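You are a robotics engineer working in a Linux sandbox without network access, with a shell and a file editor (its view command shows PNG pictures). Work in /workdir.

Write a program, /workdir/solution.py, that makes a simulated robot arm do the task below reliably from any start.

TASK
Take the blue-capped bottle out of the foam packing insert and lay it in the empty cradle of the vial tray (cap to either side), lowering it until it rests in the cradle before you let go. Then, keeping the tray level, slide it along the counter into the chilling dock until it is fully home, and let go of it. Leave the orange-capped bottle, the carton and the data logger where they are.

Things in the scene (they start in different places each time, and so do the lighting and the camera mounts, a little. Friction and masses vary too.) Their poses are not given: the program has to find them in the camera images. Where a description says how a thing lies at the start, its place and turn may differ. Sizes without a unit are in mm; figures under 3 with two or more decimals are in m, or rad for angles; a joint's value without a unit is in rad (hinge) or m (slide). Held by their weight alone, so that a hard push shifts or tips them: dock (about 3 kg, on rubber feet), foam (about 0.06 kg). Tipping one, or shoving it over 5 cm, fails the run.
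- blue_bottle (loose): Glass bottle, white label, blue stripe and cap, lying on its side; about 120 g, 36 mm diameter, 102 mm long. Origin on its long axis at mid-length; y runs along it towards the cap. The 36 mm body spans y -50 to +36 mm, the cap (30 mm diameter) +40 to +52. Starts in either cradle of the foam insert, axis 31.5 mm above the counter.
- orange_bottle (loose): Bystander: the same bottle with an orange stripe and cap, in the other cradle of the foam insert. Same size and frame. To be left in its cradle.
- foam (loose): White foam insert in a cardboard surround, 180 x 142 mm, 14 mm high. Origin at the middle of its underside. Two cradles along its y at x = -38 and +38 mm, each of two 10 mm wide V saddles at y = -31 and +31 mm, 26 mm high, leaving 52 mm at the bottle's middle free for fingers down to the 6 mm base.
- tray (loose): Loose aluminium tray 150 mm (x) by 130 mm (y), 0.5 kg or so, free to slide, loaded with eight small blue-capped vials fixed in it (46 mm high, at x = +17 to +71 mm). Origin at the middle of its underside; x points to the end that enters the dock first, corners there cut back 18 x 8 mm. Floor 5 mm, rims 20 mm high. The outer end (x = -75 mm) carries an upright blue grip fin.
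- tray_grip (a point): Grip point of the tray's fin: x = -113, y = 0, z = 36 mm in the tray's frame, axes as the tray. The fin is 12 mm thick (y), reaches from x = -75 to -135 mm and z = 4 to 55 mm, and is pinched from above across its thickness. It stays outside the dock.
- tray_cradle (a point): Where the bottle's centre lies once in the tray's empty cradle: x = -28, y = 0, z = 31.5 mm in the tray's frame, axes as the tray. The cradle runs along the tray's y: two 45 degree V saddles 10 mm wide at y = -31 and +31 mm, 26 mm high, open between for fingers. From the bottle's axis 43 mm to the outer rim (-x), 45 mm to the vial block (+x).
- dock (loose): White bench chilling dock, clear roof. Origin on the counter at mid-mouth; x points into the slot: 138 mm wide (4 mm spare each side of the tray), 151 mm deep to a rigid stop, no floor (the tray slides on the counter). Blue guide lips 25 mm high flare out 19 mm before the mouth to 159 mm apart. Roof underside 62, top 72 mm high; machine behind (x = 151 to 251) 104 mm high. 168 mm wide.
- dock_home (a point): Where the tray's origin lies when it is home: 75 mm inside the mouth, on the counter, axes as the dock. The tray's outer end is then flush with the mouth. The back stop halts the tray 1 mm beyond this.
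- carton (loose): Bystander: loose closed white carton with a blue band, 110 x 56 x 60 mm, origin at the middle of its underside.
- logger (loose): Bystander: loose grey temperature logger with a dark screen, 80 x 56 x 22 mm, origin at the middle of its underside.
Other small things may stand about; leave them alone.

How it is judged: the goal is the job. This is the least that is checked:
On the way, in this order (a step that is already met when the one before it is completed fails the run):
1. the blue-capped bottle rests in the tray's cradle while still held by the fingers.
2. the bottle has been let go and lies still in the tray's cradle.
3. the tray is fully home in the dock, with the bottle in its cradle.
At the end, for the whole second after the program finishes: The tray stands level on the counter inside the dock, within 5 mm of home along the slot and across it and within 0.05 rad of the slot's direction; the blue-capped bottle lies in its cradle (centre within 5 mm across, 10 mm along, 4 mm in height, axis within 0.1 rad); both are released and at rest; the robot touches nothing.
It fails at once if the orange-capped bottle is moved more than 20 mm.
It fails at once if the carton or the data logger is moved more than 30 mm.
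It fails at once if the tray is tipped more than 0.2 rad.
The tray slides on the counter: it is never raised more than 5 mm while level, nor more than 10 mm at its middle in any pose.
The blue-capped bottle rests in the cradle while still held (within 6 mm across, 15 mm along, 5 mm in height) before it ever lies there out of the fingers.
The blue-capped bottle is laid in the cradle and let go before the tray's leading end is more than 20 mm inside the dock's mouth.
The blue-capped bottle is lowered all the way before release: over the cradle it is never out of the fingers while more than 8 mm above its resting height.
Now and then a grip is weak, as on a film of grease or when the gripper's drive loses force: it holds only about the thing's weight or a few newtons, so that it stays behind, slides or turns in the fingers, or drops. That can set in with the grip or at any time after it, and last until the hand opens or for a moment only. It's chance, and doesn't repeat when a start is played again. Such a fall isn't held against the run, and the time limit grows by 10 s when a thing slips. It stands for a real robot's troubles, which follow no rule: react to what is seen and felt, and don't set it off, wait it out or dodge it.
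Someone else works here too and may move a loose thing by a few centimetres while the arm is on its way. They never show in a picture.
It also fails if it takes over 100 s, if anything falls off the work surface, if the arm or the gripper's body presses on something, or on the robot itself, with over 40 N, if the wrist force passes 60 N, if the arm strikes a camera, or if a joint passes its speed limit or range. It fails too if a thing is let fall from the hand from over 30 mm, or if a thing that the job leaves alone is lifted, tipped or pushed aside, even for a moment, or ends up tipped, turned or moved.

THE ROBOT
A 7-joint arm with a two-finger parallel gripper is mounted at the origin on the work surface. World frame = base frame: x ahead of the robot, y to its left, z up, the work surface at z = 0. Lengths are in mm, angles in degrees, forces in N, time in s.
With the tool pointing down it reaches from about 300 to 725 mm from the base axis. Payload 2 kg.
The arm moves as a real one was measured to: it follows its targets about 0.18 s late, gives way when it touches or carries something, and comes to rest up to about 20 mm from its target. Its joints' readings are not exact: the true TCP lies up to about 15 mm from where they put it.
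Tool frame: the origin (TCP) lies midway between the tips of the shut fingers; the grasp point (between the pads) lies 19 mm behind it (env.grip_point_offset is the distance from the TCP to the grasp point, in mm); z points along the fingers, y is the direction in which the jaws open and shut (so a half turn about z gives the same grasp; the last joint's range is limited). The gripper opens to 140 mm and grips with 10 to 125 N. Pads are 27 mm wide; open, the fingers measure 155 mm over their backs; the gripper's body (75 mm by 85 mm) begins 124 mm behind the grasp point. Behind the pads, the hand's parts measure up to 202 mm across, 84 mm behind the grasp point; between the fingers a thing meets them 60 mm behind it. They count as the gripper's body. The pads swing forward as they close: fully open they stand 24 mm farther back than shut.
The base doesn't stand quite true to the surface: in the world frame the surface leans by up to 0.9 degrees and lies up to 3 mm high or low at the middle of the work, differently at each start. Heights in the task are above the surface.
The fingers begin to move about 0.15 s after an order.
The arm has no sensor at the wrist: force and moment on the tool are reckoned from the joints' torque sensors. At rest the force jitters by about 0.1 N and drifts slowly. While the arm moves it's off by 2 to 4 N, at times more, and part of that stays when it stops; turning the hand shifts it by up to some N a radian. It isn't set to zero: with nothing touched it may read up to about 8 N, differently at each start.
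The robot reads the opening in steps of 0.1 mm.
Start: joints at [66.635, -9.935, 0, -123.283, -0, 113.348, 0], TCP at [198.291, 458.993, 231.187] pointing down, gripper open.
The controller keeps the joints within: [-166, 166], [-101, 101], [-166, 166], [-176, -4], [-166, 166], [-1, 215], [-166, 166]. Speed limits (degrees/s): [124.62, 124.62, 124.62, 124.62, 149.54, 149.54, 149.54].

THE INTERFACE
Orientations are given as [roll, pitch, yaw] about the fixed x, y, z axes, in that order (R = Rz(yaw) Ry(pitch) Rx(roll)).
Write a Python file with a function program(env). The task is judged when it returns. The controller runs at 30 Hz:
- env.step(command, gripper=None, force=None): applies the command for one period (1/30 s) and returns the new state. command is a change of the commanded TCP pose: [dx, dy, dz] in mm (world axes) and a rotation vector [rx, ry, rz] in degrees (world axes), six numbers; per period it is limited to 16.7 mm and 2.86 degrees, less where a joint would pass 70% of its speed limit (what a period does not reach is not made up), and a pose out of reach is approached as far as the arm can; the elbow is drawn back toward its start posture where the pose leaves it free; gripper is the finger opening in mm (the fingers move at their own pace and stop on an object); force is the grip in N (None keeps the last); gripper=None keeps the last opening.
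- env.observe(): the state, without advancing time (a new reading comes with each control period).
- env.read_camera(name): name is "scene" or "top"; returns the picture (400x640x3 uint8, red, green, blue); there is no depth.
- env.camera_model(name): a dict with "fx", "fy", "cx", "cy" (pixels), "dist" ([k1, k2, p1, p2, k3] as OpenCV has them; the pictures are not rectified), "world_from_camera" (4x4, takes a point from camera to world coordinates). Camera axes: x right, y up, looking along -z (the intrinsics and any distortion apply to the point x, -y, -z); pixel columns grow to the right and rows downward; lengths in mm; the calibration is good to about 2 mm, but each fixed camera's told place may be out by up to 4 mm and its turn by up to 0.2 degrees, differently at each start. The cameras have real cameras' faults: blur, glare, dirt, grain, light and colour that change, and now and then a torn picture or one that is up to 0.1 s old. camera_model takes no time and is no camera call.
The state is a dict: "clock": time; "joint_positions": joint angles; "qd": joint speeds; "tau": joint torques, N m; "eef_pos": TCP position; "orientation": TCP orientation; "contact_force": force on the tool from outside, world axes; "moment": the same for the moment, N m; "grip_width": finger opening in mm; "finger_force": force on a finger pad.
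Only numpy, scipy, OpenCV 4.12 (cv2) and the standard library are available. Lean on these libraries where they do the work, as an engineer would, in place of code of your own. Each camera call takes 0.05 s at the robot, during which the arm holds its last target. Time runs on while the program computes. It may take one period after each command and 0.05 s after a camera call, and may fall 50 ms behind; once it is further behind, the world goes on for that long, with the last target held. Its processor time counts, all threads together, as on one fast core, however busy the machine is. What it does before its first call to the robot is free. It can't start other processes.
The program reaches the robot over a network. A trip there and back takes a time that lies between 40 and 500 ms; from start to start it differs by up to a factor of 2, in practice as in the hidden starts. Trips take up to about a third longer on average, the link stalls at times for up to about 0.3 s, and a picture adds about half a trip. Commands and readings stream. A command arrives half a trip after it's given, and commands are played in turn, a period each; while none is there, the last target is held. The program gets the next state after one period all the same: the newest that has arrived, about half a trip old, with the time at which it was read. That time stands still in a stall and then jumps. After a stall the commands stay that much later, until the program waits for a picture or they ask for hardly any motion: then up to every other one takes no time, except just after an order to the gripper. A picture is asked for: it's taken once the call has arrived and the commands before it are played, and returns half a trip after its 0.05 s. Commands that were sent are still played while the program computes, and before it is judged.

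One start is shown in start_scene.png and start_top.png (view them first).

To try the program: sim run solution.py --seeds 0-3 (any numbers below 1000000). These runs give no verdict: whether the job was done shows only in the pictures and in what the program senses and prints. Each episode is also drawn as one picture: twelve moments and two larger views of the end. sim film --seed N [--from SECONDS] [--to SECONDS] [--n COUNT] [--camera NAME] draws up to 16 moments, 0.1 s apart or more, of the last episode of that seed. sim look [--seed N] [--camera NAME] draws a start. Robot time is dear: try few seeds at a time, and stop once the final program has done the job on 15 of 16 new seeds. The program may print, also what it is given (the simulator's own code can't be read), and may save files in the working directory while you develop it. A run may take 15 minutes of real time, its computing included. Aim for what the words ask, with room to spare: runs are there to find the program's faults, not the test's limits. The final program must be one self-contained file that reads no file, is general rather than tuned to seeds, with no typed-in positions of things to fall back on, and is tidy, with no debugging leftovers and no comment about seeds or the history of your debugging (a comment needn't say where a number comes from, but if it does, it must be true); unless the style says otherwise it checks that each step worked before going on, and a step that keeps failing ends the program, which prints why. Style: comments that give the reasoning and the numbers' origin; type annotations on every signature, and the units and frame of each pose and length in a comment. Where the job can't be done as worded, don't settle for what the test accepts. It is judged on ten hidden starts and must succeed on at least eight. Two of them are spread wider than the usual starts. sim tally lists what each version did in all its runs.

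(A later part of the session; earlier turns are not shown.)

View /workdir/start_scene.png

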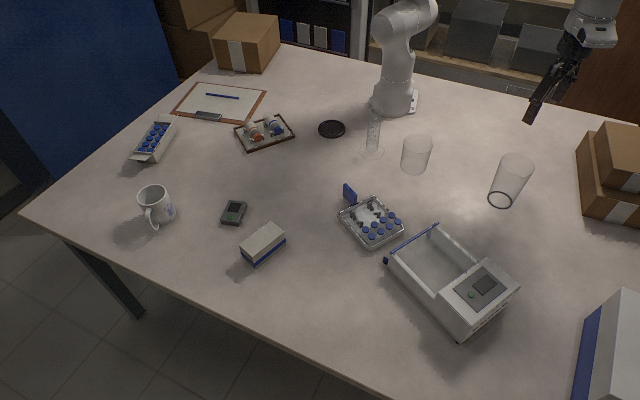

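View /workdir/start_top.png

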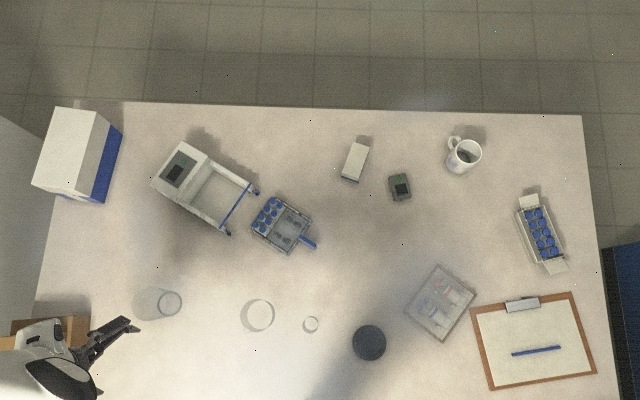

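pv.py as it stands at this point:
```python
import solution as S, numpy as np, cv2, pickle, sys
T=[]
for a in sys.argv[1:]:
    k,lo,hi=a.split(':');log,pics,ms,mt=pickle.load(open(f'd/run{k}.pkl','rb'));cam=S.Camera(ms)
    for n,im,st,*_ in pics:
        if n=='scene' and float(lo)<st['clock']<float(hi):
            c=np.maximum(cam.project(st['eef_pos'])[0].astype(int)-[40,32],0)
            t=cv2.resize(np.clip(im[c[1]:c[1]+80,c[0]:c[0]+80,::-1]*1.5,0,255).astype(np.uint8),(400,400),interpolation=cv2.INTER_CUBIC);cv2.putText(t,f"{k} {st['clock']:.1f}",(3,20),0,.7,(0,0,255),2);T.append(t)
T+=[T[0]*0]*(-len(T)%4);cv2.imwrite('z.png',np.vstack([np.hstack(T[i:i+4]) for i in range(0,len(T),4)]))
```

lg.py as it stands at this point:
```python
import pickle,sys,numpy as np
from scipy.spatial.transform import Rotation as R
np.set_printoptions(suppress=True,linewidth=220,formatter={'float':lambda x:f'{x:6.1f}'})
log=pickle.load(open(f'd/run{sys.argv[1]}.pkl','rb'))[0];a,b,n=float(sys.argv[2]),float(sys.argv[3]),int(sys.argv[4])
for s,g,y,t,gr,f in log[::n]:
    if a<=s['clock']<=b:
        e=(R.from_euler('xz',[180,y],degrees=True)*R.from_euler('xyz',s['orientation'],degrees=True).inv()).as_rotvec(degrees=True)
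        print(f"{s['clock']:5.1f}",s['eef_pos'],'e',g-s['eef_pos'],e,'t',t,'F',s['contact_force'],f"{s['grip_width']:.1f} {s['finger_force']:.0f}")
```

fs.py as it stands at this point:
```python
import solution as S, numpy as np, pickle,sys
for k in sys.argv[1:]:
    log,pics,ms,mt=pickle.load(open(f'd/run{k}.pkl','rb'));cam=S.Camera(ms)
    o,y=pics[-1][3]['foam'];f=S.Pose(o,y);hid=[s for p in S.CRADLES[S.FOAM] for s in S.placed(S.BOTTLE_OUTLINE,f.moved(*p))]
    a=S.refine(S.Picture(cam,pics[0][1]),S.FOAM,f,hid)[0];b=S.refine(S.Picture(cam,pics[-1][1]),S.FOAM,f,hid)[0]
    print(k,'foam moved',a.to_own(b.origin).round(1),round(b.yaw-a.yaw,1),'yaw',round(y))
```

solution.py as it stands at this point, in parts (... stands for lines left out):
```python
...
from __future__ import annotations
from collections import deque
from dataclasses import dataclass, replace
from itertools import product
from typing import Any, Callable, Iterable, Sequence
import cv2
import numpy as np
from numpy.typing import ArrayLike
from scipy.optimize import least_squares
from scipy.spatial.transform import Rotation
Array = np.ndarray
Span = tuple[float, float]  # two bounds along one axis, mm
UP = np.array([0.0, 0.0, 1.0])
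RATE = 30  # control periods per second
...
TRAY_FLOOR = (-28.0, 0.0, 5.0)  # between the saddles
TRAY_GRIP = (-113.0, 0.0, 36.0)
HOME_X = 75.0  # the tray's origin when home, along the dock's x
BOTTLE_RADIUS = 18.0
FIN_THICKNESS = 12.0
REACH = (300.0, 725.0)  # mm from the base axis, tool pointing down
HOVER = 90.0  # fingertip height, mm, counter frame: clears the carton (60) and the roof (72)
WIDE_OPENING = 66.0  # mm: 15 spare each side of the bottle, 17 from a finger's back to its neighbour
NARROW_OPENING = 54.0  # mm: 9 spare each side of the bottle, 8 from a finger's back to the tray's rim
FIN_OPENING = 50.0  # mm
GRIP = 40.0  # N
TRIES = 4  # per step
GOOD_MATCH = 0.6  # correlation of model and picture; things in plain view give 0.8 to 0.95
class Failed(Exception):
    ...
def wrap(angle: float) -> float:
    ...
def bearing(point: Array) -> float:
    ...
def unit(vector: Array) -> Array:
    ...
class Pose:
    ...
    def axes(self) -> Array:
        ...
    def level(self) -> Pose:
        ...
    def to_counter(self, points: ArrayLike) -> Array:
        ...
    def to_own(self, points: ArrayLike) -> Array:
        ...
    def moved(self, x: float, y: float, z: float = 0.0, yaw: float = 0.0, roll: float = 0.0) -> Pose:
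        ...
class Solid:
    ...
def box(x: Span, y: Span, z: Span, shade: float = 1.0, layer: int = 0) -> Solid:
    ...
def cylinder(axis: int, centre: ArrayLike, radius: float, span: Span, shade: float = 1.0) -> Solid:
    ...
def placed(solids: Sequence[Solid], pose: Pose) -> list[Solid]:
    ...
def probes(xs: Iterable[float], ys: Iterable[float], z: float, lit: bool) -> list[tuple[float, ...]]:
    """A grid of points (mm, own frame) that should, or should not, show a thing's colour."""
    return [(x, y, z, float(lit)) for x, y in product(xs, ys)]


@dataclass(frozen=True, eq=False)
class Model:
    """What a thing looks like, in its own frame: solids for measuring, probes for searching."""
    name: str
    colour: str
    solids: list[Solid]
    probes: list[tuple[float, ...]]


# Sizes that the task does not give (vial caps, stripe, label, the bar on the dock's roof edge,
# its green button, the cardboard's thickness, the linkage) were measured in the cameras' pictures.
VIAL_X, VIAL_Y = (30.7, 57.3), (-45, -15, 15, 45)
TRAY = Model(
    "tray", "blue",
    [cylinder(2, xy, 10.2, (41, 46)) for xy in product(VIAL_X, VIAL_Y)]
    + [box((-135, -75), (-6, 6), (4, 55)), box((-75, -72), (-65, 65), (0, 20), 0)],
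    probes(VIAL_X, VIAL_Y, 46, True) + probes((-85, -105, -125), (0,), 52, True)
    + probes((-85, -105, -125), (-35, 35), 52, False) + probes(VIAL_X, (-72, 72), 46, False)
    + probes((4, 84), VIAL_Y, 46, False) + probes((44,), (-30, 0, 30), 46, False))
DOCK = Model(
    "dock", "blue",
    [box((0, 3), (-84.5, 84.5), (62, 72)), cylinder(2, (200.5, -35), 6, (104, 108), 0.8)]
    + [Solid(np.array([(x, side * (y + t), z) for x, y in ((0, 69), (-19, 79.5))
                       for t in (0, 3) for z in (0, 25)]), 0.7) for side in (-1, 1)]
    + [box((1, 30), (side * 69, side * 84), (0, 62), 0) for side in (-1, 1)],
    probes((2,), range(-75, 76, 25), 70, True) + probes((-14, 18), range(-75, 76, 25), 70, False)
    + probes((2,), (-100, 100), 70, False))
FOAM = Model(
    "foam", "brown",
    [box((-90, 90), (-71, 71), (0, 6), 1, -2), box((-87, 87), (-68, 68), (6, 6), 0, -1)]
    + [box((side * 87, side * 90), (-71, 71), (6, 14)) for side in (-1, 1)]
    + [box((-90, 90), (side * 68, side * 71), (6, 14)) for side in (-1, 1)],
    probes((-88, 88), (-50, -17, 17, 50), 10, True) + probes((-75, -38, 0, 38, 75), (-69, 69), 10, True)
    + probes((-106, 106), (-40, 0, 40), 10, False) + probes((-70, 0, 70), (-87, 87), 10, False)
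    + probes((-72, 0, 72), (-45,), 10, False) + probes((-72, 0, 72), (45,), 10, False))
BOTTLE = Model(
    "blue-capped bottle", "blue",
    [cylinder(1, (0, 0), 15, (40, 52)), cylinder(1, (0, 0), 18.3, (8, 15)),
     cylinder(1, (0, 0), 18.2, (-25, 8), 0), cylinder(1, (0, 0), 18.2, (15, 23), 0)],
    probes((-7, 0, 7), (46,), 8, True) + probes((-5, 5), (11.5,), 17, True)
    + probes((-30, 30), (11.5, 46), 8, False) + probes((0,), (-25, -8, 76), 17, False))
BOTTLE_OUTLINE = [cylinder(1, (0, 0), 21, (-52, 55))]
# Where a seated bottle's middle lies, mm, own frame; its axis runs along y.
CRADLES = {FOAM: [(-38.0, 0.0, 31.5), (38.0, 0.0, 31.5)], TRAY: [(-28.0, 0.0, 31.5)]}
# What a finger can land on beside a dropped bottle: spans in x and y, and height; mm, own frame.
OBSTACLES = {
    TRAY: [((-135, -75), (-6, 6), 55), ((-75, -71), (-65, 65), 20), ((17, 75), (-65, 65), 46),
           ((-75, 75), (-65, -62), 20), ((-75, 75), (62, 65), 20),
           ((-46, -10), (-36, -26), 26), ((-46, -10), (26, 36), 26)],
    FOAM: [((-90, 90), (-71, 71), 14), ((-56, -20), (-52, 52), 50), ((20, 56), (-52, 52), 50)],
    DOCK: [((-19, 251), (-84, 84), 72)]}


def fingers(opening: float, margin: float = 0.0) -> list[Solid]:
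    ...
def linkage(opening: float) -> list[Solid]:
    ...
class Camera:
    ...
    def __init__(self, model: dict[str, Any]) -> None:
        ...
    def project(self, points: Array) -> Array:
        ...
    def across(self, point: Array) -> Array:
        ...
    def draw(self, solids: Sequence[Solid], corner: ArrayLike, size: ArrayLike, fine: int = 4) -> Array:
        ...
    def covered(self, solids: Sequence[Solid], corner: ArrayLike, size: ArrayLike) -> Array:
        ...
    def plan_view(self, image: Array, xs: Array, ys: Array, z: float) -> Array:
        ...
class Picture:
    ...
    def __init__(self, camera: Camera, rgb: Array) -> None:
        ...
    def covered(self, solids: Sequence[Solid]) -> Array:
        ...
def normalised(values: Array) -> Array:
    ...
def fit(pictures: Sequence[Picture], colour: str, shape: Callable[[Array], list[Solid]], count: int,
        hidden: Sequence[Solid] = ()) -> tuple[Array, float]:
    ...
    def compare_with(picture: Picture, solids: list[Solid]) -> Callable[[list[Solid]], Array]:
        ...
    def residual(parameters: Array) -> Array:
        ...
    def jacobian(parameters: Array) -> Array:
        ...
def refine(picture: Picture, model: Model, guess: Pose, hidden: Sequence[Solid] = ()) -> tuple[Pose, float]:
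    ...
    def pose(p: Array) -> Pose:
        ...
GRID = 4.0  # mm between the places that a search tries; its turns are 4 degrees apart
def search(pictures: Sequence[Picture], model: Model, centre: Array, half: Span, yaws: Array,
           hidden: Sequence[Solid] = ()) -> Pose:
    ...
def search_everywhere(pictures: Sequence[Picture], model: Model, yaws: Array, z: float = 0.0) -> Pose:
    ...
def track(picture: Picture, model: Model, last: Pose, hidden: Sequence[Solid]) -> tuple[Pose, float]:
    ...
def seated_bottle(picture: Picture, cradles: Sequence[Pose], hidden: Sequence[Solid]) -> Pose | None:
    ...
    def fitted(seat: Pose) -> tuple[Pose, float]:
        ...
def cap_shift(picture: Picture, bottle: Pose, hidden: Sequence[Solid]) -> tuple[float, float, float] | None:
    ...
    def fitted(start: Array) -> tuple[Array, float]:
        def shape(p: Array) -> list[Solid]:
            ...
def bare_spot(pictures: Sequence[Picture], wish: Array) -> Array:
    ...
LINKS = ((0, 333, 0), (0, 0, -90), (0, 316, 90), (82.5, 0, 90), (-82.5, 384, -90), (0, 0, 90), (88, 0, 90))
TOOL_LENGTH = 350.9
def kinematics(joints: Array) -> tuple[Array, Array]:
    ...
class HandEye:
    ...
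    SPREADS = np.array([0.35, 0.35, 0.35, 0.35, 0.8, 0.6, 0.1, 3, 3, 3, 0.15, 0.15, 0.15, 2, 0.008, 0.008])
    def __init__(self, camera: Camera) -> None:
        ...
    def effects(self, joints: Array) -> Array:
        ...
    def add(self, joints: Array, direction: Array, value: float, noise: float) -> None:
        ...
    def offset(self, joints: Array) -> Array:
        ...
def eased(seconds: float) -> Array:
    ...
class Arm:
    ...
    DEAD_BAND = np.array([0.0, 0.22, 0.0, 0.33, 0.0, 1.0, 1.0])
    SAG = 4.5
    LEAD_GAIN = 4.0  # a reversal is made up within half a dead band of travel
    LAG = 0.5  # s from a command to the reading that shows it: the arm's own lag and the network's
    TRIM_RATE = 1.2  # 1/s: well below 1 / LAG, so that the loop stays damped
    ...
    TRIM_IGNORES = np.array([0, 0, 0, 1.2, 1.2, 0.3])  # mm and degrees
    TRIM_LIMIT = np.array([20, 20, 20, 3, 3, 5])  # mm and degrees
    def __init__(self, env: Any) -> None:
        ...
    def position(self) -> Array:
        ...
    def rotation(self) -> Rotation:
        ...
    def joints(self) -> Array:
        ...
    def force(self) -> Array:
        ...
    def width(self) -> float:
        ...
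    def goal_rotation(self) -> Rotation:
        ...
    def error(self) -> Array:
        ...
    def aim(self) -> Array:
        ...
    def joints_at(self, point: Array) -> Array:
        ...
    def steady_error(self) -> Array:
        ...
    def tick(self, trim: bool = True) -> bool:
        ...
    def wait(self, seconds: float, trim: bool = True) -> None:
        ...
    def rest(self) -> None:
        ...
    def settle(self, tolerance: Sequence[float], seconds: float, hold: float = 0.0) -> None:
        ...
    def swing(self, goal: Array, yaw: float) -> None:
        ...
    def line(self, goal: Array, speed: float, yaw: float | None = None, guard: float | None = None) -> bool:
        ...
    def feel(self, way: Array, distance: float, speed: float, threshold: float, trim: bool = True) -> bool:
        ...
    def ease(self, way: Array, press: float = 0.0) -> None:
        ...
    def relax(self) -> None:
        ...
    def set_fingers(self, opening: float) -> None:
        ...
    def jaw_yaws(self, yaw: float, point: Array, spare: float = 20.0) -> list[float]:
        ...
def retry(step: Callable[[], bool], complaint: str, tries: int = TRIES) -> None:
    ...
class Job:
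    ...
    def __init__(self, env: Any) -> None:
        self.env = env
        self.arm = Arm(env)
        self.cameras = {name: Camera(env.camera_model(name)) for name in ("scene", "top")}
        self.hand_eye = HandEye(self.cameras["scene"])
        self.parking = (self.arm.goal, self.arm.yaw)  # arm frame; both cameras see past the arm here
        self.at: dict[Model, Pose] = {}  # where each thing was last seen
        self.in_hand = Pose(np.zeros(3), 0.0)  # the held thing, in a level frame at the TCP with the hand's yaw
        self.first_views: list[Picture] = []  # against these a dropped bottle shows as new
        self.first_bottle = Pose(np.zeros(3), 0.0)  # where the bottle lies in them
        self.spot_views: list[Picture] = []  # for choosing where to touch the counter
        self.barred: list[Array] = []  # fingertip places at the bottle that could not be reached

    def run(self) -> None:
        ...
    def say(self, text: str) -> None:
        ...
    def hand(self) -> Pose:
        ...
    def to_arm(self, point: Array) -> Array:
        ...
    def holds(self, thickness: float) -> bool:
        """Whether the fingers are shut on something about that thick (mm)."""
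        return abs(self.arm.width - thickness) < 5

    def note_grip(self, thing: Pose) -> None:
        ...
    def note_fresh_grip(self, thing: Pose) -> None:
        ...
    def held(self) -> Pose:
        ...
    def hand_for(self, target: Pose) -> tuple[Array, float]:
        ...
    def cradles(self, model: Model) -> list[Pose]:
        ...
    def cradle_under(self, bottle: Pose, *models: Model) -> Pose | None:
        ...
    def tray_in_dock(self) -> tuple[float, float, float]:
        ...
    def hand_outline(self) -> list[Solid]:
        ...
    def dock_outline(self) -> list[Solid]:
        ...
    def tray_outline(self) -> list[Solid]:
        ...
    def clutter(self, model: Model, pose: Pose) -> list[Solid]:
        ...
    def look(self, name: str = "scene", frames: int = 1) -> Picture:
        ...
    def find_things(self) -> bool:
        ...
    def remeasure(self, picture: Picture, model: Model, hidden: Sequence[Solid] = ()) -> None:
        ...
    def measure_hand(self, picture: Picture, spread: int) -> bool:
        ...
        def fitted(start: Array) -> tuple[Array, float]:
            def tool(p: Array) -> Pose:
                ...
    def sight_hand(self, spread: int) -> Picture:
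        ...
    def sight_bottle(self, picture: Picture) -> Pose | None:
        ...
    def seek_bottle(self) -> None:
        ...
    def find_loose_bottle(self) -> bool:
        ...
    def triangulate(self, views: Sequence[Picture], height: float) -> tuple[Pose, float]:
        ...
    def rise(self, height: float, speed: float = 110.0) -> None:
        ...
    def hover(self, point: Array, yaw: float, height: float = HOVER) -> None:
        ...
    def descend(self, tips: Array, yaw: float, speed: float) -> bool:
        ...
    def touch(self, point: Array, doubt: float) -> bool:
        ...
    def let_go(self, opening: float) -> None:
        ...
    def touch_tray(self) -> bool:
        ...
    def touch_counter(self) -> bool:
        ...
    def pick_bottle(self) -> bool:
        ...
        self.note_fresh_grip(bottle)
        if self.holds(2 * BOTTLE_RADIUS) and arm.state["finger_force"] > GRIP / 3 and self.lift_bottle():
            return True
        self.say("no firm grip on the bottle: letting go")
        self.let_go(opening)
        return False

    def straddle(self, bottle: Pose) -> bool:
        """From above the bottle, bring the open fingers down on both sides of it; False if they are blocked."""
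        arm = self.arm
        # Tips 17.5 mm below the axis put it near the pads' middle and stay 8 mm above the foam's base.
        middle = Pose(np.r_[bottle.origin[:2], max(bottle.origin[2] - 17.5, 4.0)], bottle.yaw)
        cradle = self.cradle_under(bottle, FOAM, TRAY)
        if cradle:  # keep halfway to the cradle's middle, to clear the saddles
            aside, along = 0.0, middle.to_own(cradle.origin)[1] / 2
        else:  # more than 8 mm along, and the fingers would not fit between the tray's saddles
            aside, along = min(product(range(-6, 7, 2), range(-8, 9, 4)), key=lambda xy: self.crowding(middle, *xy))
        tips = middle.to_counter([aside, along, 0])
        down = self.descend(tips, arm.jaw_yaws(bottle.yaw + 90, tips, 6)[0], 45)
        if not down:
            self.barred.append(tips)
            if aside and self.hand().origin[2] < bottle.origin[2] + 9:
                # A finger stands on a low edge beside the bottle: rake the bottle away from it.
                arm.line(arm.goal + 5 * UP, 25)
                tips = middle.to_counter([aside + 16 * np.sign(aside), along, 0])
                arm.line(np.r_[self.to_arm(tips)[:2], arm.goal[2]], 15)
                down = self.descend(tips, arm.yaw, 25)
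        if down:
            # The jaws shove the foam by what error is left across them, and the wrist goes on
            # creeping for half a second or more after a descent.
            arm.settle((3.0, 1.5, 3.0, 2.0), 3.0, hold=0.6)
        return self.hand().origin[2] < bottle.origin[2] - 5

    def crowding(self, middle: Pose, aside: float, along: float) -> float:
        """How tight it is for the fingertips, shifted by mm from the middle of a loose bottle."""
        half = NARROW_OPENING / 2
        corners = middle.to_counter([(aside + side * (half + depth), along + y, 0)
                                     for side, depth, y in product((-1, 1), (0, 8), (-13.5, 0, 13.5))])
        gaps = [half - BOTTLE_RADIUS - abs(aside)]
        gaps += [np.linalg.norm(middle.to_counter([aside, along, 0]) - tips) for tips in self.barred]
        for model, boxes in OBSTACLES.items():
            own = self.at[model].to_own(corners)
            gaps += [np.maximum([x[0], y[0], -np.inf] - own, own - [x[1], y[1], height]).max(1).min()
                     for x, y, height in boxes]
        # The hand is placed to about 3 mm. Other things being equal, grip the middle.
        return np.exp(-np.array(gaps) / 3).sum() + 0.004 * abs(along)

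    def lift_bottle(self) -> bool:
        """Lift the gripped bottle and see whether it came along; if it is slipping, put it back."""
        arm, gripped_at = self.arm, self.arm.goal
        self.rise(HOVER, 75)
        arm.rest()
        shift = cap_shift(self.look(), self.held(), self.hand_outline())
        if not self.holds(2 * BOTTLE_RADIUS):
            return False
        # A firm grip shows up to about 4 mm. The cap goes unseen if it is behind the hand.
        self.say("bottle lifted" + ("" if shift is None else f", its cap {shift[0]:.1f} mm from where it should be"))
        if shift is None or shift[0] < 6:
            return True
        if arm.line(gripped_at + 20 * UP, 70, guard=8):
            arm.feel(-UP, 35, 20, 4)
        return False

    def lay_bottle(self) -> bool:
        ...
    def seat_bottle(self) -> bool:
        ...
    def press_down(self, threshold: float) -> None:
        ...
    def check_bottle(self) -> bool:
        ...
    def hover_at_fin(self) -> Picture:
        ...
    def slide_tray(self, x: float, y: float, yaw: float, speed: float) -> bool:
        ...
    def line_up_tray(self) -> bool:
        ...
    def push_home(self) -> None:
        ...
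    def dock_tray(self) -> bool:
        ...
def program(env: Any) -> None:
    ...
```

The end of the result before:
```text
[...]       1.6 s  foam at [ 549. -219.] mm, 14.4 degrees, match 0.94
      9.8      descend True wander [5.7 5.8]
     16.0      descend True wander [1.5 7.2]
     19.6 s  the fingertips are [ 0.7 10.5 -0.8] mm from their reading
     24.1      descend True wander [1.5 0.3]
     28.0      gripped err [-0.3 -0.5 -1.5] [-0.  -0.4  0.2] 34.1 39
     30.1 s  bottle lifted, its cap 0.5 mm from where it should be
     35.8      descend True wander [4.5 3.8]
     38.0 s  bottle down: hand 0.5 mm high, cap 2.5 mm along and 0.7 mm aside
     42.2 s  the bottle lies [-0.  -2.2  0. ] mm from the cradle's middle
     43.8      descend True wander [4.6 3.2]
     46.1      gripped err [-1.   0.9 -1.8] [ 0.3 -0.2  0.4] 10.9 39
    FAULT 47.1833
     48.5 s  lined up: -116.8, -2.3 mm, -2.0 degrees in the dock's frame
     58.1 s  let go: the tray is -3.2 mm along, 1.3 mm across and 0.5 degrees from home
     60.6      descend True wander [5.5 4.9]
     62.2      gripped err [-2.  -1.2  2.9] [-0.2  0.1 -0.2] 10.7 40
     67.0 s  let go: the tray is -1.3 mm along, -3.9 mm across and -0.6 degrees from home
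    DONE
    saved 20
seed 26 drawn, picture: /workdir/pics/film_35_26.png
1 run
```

```bash
cd /workdir && export OMP_NUM_THREADS=1; python3 pv.py 18:44:65; python3 lg.py 18 49 56 6; ls d | grep run; sim film --seed 2 --from 44 --to 60 --n 12
```

View /workdir/z.png

```text
 49.1 [ 543.5   39.6   88.2] e [  -3.1    4.1    4.1] [   0.6    0.2   -0.8] t [   2.3   -0.7   -0.7    0.5   -0.5    0.3] F [  -1.0   -1.8   -1.9] 54.0 0
 49.3 [ 543.5   39.6   88.2] e [ -12.4    7.8    4.2] [   0.6    0.2   -0.7] t [   2.6   -0.1    0.3    0.5   -0.5    0.2] F [  -1.1   -1.5   -2.2] 54.0 0
 49.5 [ 544.0   41.3   90.7] e [ -12.9    6.1    1.6] [   0.4    0.4   -0.3] t [   2.8    0.4    1.1    0.5   -0.5    0.2] F [   0.1   -2.8   -4.2] 54.0 0
 49.7 [ 541.0   46.2   94.4] e [  -9.9    1.2   -2.0] [   0.1    0.6    0.0] t [   2.7    0.2    1.1    0.5   -0.5    0.2] F [  -1.1   -0.7   -2.2] 54.0 0
 49.9 [ 541.1   47.2   96.3] e [ -10.0    0.3   -4.0] [  -0.0    0.8    0.2] t [   1.2    0.4    0.3    0.5   -0.5    0.2] F [  -1.0    0.2   -2.6] 54.0 0
 50.1 [ 539.6   46.6   95.0] e [  -8.5    0.8   -2.7] [  -0.1    0.6    0.2] t [  -0.2    0.5   -0.5    0.5   -0.5    0.2] F [  -1.3   -0.7   -2.6] 54.0 0
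 50.3 [ 537.4   46.8   93.4] e [  -6.2    0.6   -1.0] [  -0.1    0.4    0.3] t [  -1.6    0.7   -1.0    0.5   -0.5    0.2] F [  -0.6   -0.7   -1.8] 54.0 0
 50.5 [ 535.9   47.4   92.7] e [  -4.8   -0.0   -0.4] [  -0.2    0.4    0.3] t [  -3.0    0.7   -1.2    0.5   -0.5    0.2] F [  -0.6    0.0   -1.2] 54.0 0
 50.7 [ 534.5   48.0   92.4] e [  -3.3   -0.5   -0.7] [  -0.2    0.4    0.3] t [  -4.0    0.7   -1.2    0.5   -0.5    0.2] F [   0.0   -0.8   -1.8] 54.0 0
 50.9 [ 533.2   48.3   92.3] e [  -2.0   -0.9   -5.7] [  -0.3    0.4    0.3] t [  -4.6    0.6   -1.3    0.5   -0.5    0.2] F [   0.6   -0.6   -2.0] 54.0 0
 51.0 [ 530.8   48.3   90.2] e [   0.3   -0.8  -12.6] [  -0.3    0.2    0.3] t [  -4.9    0.3   -1.3    0.5   -0.5    0.2] F [  -0.5    0.1   -0.3] 54.0 0
 51.3 [ 527.4   48.3   84.7] e [   3.7   -0.9  -18.8] [  -0.3    0.2    0.3] t [  -4.5    0.2   -1.3    0.5   -0.5    0.2] F [  -0.6    0.8   -3.4] 54.0 0
 51.5 [ 525.7   48.5   78.0] e [   5.5   -1.0  -25.3] [  -0.4    0.4    0.3] t [  -3.4   -0.1   -1.3    0.5   -0.5    0.2] F [   0.4   -1.8    0.2] 54.0 0
 51.7 [ 525.5   48.3   66.6] e [   5.6   -0.9  -27.4] [  -0.3    0.4   -0.1] t [  -2.0   -0.3   -1.3    0.5   -0.5    0.2] F [  -1.5   -2.5   -0.2] 54.0 0
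 51.9 [ 526.5   47.5   52.9] e [   4.7   -0.0  -26.2] [  -0.1    0.4   -0.3] t [  -0.8   -0.5   -1.3    0.5   -0.5    0.2] F [  -1.5   -0.1   -1.9] 54.0 0
 52.1 [ 527.8   46.6   39.2] e [   3.4    0.9  -23.1] [   0.0    0.4   -0.4] t [   0.2   -0.4   -1.3    0.5   -0.5    0.1] F [   0.2    0.2   -0.9] 54.0 0
 52.3 [ 528.9   46.0   26.8] e [   2.2    1.4  -17.9] [   0.1    0.4   -0.5] t [   0.9   -0.1   -1.3    0.5   -0.5    0.1] F [  -0.1   -0.1   -1.1] 54.0 0
 52.5 [ 529.7   45.9   16.6] e [   1.5    1.6  -10.3] [   0.2    0.4   -0.5] t [   1.4    0.3   -1.3    0.5   -0.5    0.1] F [  -1.2   -1.3   -2.1] 54.0 0
 52.6 [ 529.9   46.0   10.1] e [   1.2    1.4   -3.8] [   0.2    0.3   -0.5] t [   1.7    0.6   -1.3    0.5   -0.5    0.0] F [  -0.9   -0.6   -2.7] 54.0 0
 52.9 [ 530.3   46.4    7.7] e [   0.8    1.1   -1.4] [   0.1    0.4   -0.5] t [   1.9    0.9   -1.5    0.5   -0.5   -0.1] F [  -1.8   -2.4   -2.2] 54.0 0
 53.1 [ 531.1   46.7    7.9] e [   0.0    0.8   -1.6] [   0.1    0.5   -0.5] t [   2.0    1.2   -1.8    0.5   -0.5   -0.1] F [  -2.0   -2.6   -2.4] 54.0 0
 53.3 [ 532.1   46.9    8.2] e [  -1.0    0.5   -1.8] [   0.0    0.7   -0.5] t [   2.0    1.3   -2.2    0.5   -0.5   -0.2] F [  -1.6   -1.8   -3.0] 54.0 0
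 53.4 [ 532.4   47.1    8.2] e [  -1.3    0.4   -1.9] [   0.0    0.7   -0.5] t [   1.7    1.4   -2.6    0.5   -0.5   -0.2] F [  -1.9   -1.5   -3.4] 54.0 0
 53.7 [ 532.4   47.1    8.2] e [  -1.3    0.3   -1.9] [  -0.0    0.7   -0.5] t [   1.7    1.4   -2.6    0.5   -0.5   -0.2] F [  -2.1   -1.3   -3.5] 54.0 0
 53.9 [ 536.3   49.6   10.5] e [  -5.2   -2.1   -4.2] [  -0.2    1.4   -0.2] t [   1.7    1.4   -2.6    0.5   -0.5   -0.2] F [   3.1   -2.8   -2.5] 37.5 41
 54.1 [ 536.7   49.4    9.8] e [  -5.6   -1.9   -1.5] [  -0.2    1.4   -0.0] t [   1.3    1.3   -2.7    0.5   -0.4   -0.2] F [  -0.7   -1.1    1.3] 37.5 40
 54.3 [ 536.7   49.4    9.7] e [  -5.6   -1.9   11.5] [  -0.2    1.4   -0.0] t [  -0.1    0.8   -2.7    0.5   -0.4   -0.2] F [  -1.1   -1.4    1.4] 37.5 40
 54.5 [ 535.1   48.9    9.8] e [  -4.0   -1.5   32.0] [  -0.2    1.1    0.0] t [  -1.1    0.4   -2.7    0.5   -0.4   -0.2] F [   0.6   -1.2   -1.9] 37.5 40
 54.7 [ 529.9   47.6   13.3] e [   1.2   -0.2   50.9] [  -0.2    0.2    0.3] t [  -1.5    0.2   -2.7    0.5   -0.4   -0.2] F [  -1.1   -0.8   -6.1] 37.5 39
 54.9 [ 529.4   48.5   32.7] e [   1.7   -1.0   50.1] [  -0.3   -0.1    0.5] t [  -1.2    0.1   -2.7    0.5   -0.4   -0.2] F [  -0.3   -1.4   -7.8] 37.5 45
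 55.0 [ 528.8   48.6   50.4] e [   2.4   -1.1   41.6] [  -0.4   -0.2    0.7] t [  -0.7   -0.2   -2.7    0.5   -0.4   -0.1] F [  -2.1   -1.3   -6.2] 37.5 48
 55.3 [ 528.8   48.9   73.4] e [   2.3   -1.5   18.8] [  -0.6   -0.1    0.7] t [  -0.5   -0.3   -2.7    0.5   -0.4   -0.1] F [  -2.2   -0.4   -6.5] 37.5 47
 55.5 [ 528.8   49.1   81.3] e [   2.3   -1.6   10.9] [  -0.7   -0.0    0.7] t [  -0.5   -0.3   -2.7    0.5   -0.4   -0.1] F [  -1.8   -0.7   -7.3] 37.5 47
 55.9 [ 528.1   49.1   81.3] e [   2.7   -0.5   10.9] [  -0.7   -0.1   -0.4] t [  -0.4   -0.3   -2.5    0.5   -0.4   -0.1] F [  -1.0   -0.9   -7.5] 37.5 48
run0.pkl
run1.pkl
run10.pkl
run11.pkl
run12.pkl
run13.pkl
run14.pkl
run15.pkl
run16.pkl
run17.pkl
run18.pkl
run19.pkl
run2.pkl
run20.pkl
run3.pkl
run5.pkl
run6.pkl
run7.pkl
run8.pkl
run9.pkl
runX.pkl
picture: /workdir/pics/part_0_2.png
```

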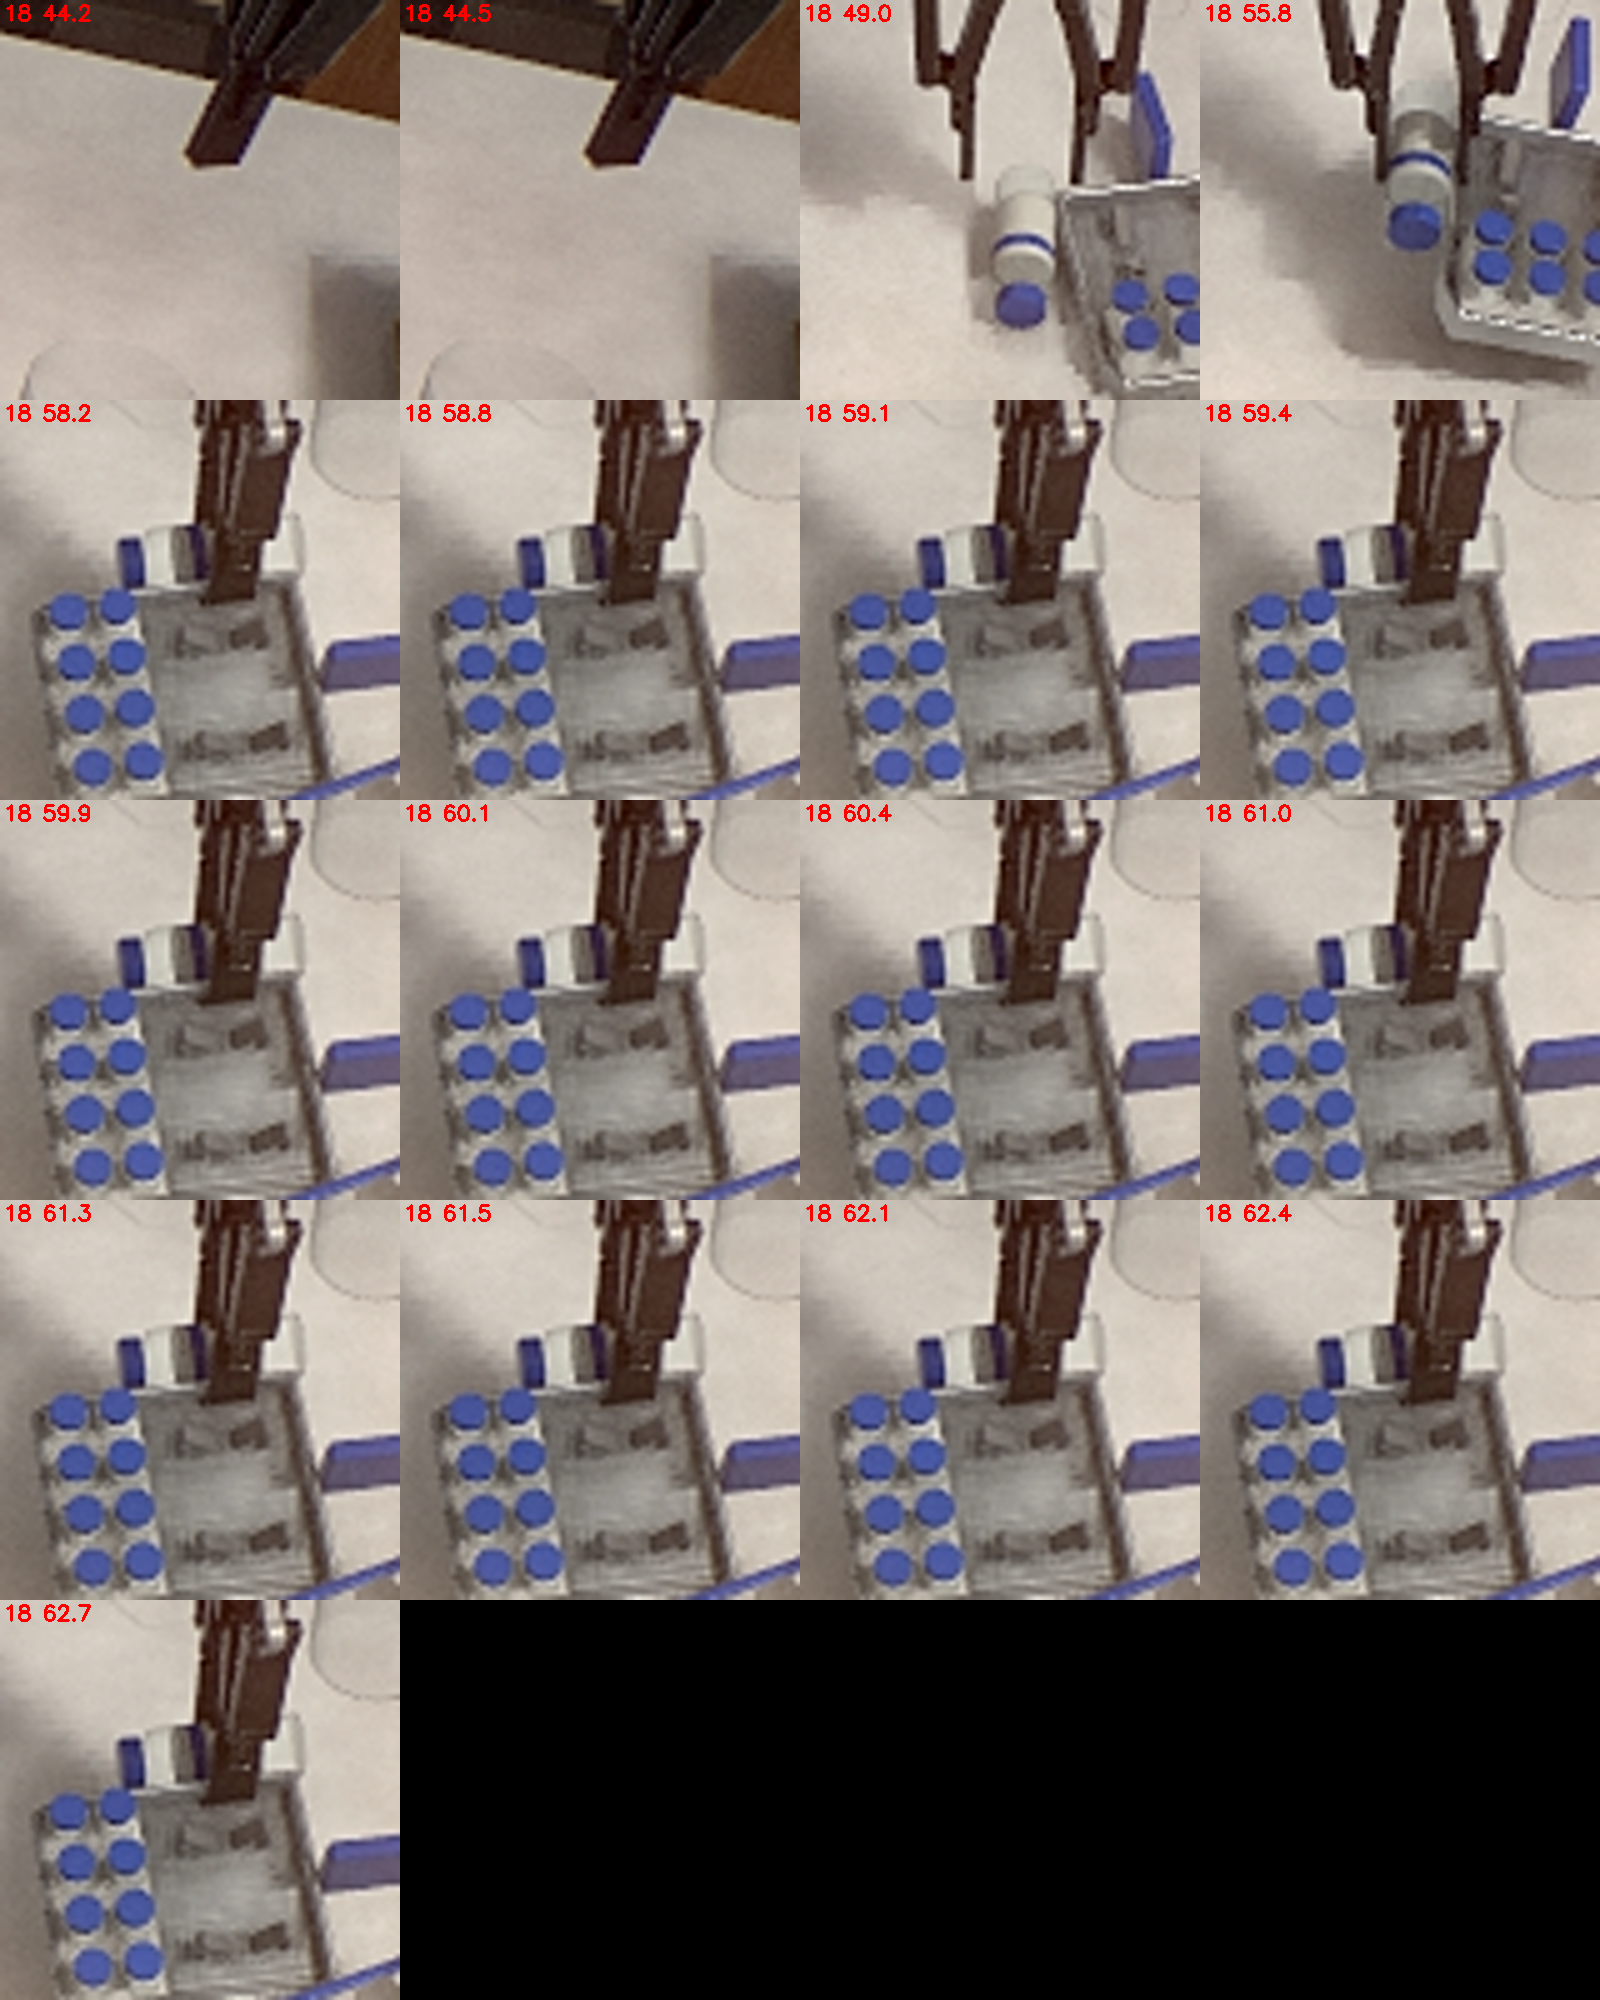

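```bash
cd /workdir && export OMP_NUM_THREADS=1; python3 lg.py 18 24.2 26.4 3; cat > p8.py <<'E'
s=open('solution.py').read()
def R(a,b):
    global s
    assert s.count(a)==1,(s.count(a),a)
    s=s.replace(a,b)
R('''    TRAY: [((-135, -75), (-6, 6), 55), ((-75, -71), (-65, 65), 20), ((17, 75), (-65, 65), 46),
           ((-75, 75), (-65, -62), 20), ((-75, 75), (62, 65), 20),''','''    TRAY: [((-135, -75), (-6, 6), 55), ((-75, -69), (-65, 65), 20), ((17, 75), (-65, 65), 46),
           ((-75, 75), (-65, -59), 20), ((-75, 75), (59, 65), 20),''')
R("# What a finger can land on beside a dropped bottle: spans in x and y, and height; mm, own frame.","# Bounds of what a finger can meet beside a dropped bottle: spans in x and y, and height; mm, own frame.")
R('''        """Whether the fingers are shut on something about that thick (mm)."""
        return abs(self.arm.width - thickness) < 5
''','''        """Whether the fingers are shut on a thing that thick (mm), and on nothing else with it."""
        return -5 < self.arm.width - thickness < 0.6  # the pads give by up to 2 mm; a rim would add 3
''')
a=s.index("    def straddle(");b=s.index("    def lift_bottle(")
s=s[:a]+'''    def straddle(self, bottle: Pose) -> bool:
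        """From above the bottle, bring the open fingers down on both sides of it; False if they are blocked."""
        arm = self.arm
        # Tips 17.5 mm below the axis put it near the pads' middle and stay 8 mm above the foam's base.
        middle = Pose(np.r_[bottle.origin[:2], max(bottle.origin[2] - 17.5, 4.0)], bottle.yaw)
        yaw = arm.jaw_yaws(bottle.yaw + 90, bottle.origin, 6)[0]
        cradle = self.cradle_under(bottle, FOAM, TRAY)
        if cradle:  # keep halfway to the cradle's middle, to clear the saddles
            shift = (0.0, middle.to_own(cradle.origin)[1] / 2, 0.0)
        else:  # more than 8 mm along, and the fingers would not fit between the tray's saddles
            shift = min(product(range(-6, 7, 2), range(-8, 9, 4), (0, 7)), key=lambda s: self.crowding(middle, s))
            if self.crowding(middle, shift) > 0.9 and bottle.origin[2] < BOTTLE_RADIUS + 2:
                # It has rolled against a rim. Rake it away with the tips 5 mm above that, by the
                # 9 mm spare, the finger's 8 mm and 7 mm of room behind the finger.
                shift = min(((side * 24, 0, 0) for side in (-1, 1)),
                            key=lambda s: self.crowding(middle.moved(*s), (0, 0, 0)))
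                if not (self.descend(np.r_[bottle.origin[:2], 25.0], yaw, 45)
                        and arm.line(self.to_arm(np.r_[middle.to_counter(shift)[:2], 25.0]), 15, guard=8)):
                    return False
        tips = middle.to_counter(shift)
        if self.descend(tips, yaw, 45):
            # The jaws shove the foam by what error is left across them, and the wrist goes on
            # creeping for half a second or more after a descent.
            arm.settle((3.0, 1.5, 3.0, 2.0), 3.0, hold=0.6)
        else:
            self.barred.append(tips)
        return self.hand().origin[2] < bottle.origin[2] - 5

    def crowding(self, middle: Pose, shift: Sequence[float]) -> float:
        """How tight a grip of a loose bottle is, shifted (mm, own frame) from the usual one; 1 is touching."""
        aside, along, up = shift
        back = NARROW_OPENING / 2 + 8  # of a finger
        xs = np.linspace([aside - back, aside + back], [-BOTTLE_RADIUS, BOTTLE_RADIUS], 6).ravel()
        swept = middle.to_counter(list(product(xs, along + np.array([-13.5, 0, 13.5]), [up])))
        gaps = [NARROW_OPENING / 2 - BOTTLE_RADIUS - abs(aside)]
        gaps += [np.linalg.norm(middle.to_counter(shift) - tips) for tips in self.barred]
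        for model, boxes in OBSTACLES.items():
            own = self.at[model].to_own(swept)
            gaps += [np.maximum([x[0], y[0], -np.inf] - own, own - [x[1], y[1], height]).max(1).min()
                     for x, y, height in boxes]
        # The hand is placed to about 3 mm. Other things being equal, grip the middle, and deep.
        return np.exp(-np.array(gaps) / 3).sum() + 0.004 * abs(along) + 0.03 * up

'''+s[b:]
R("shift = cap_shift(self.look(), self.held(), self.hand_outline())","shift = cap_shift(self.look(), self.held(), self.hand_outline() + self.tray_outline())")
R('''        if shift is None or shift[0] < 6:
            return True
''','''        if shift is None or shift[0] < self.slip_limit:
            return True
        self.slip_limit = 12.0  # if a fresh grip shows the same, the view is at fault
''')
R('''        self.barred: list[Array] = []  # fingertip places at the bottle that could not be reached
''','''        self.barred: list[Array] = []  # fingertip places at the bottle that could not be reached
        self.slip_limit = 6.0  # mm that the lifted bottle's cap may be off; a firm grip shows up to about 4
''')
R('''        # A firm grip shows up to about 4 mm. The cap goes unseen if it is behind the hand.
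''','''        # The cap goes unseen if it is behind the hand.
''')
open('solution.py','w').write(s)
E
python3 p8.py && python3 - <<'E'
import pickle,numpy as np,solution as S,time
from itertools import product
for k,t in ((12,99),(18,50)):
    log,pics,ms,mt=pickle.load(open(f'd/run{k}.pkl','rb'))
    at=[p for p in pics if p[2]['clock']<t][-1][3]
    j=S.Job.__new__(S.Job); j.at={m:S.Pose(*at[m.name]) for m in (S.TRAY,S.DOCK,S.FOAM,S.BOTTLE)}; j.barred=[]
    B=j.at[S.BOTTLE]; m=S.Pose(np.r_[B.origin[:2],4],B.yaw)
    sh=min(product(range(-6, 7, 2), range(-8, 9, 4), (0, 7)), key=lambda s: j.crowding(m, s));print(sh,j.crowding(m,sh),[j.crowding(m.moved(d,0),(0,0,0)) for d in(-24,24)])
E
```

```text
 24.2 [ 603.0 -255.3   14.3] e [  -0.0   -0.4   -0.3] [  -0.5    0.2   -0.1] t [  -6.5   -0.9   -0.3    0.0    0.0   -0.6] F [  -3.8    0.1    9.5] 34.0 37
 24.3 [ 602.7 -255.2   14.8] e [   0.2   -0.5   -0.8] [  -0.5    0.2   -0.1] t [  -6.5   -0.9   -0.3    0.0    0.0   -0.6] F [   0.6   -1.3   -0.4] 33.9 40
 24.4 [ 602.8 -255.3   14.9] e [   0.1   -0.5   -0.6] [  -0.5    0.2   -0.1] t [  -6.5   -0.9   -0.3    0.0    0.0   -0.6] F [   0.0   -1.4   -0.1] 33.9 40
 24.5 [ 602.7 -255.2   14.8] e [   0.3   -0.6    2.9] [  -0.5    0.2   -0.1] t [  -6.5   -1.0   -0.4    0.0    0.0   -0.6] F [   0.6   -1.0   -1.0] 35.6 7
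 24.6 [ 602.7 -255.1   14.7] e [   0.3   -0.6    9.7] [  -0.5    0.2   -0.1] t [  -6.5   -1.0   -0.4    0.0    0.0   -0.6] F [   0.6   -1.3   -0.4] 35.8 3
 24.7 [ 602.7 -255.1   14.7] e [   0.3   -0.6   18.9] [  -0.5    0.2   -0.1] t [  -6.5   -1.1   -0.4    0.0    0.0   -0.6] F [   0.5   -1.5   -0.4] 35.8 3
 24.8 [ 602.8 -255.0   15.1] e [   0.2   -0.7   29.3] [  -0.5    0.2   -0.1] t [  -6.4   -1.2   -0.4    0.0    0.0   -0.6] F [   0.0   -1.7   -1.1] 35.8 3
 24.9 [ 602.9 -254.9   17.5] e [   0.1   -0.9   38.2] [  -0.5    0.3   -0.1] t [  -6.4   -1.3   -0.4    0.0    0.0   -0.6] F [   1.5   -1.8   -1.2] 35.8 3
 25.0 [ 602.8 -254.6   24.5] e [   0.1   -1.1   42.2] [  -0.5    0.3   -0.1] t [  -6.4   -1.4   -0.4    0.0    0.0   -0.6] F [   0.7   -1.0   -3.6] 35.8 2
 25.1 [ 602.8 -254.5   28.3] e [   0.2   -1.2   48.1] [  -0.5    0.4   -0.1] t [  -6.4   -1.5   -0.4    0.0    0.0   -0.6] F [   0.6   -0.1   -4.9] 35.8 2
 25.2 [ 603.1 -254.3   46.9] e [  -0.1   -1.4   37.2] [  -0.6    0.5   -0.2] t [  -6.4   -1.5   -0.4    0.0    0.0   -0.6] F [  -0.1    0.2   -0.9] 17.6 2
 25.3 [ 602.5 -254.1   60.9] e [   0.5   -1.6   27.9] [  -0.6    0.5   -0.1] t [  -6.4   -1.7   -0.4    0.0    0.0   -0.6] F [   0.6    0.2   -4.1] 0.0 0
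 25.4 [ 601.6 -253.9   70.7] e [   1.4   -1.8   19.1] [  -0.6    0.6   -0.1] t [  -6.3   -1.9   -0.4    0.0    0.0   -0.6] F [  -0.8    0.5   -1.9] 0.0 0
 25.5 [ 600.7 -253.5   76.9] e [   2.3   -2.2   12.9] [  -0.7    0.5   -0.1] t [  -6.3   -1.9   -0.4    0.0    0.0   -0.6] F [  -0.9   -1.1   -0.7] 0.0 0
 25.6 [ 600.4 -253.4   82.2] e [   2.5   -2.4    7.6] [  -0.7    0.4    0.0] t [  -6.3   -1.9   -0.4    0.0    0.0   -0.6] F [  -0.7   -0.8   -1.4] 0.0 0
 25.7 [ 600.6 -253.4   87.7] e [   2.4   -2.3    2.1] [  -0.7    0.5    0.0] t [  -6.3   -1.9   -0.4    0.0    0.0   -0.6] F [  -0.1   -1.2   -3.3] 0.0 0
 25.8 [ 600.7 -253.5   90.5] e [   2.3   -2.2   -0.8] [  -0.7    0.5    0.1] t [  -6.3   -1.9   -0.4    0.0    0.0   -0.6] F [   1.1   -0.3   -2.2] 0.0 0
 25.9 [ 600.6 -253.6   91.0] e [   2.4   -2.2   -1.2] [  -0.7    0.5    0.1] t [  -6.3   -1.9   -0.4    0.0    0.0   -0.6] F [   0.6   -0.6   -1.8] 0.0 0
 26.4 [ 600.2 -253.6   91.0] e [   0.0   -0.0   -0.0] [  -0.8    0.5   -0.0] t [   0.0    0.0    0.0    0.8   -0.5   -0.0] F [   1.2   -1.0   -2.1] 0.0 0
(0, 0, 0) 0.10322515294920846 [np.float64(8.118229738194232), np.float64(0.04999060592702741)]
(2, 4, 0) 1.8868313659274285 [np.float64(4.717094736120761), np.float64(0.06191685108760121)]
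```

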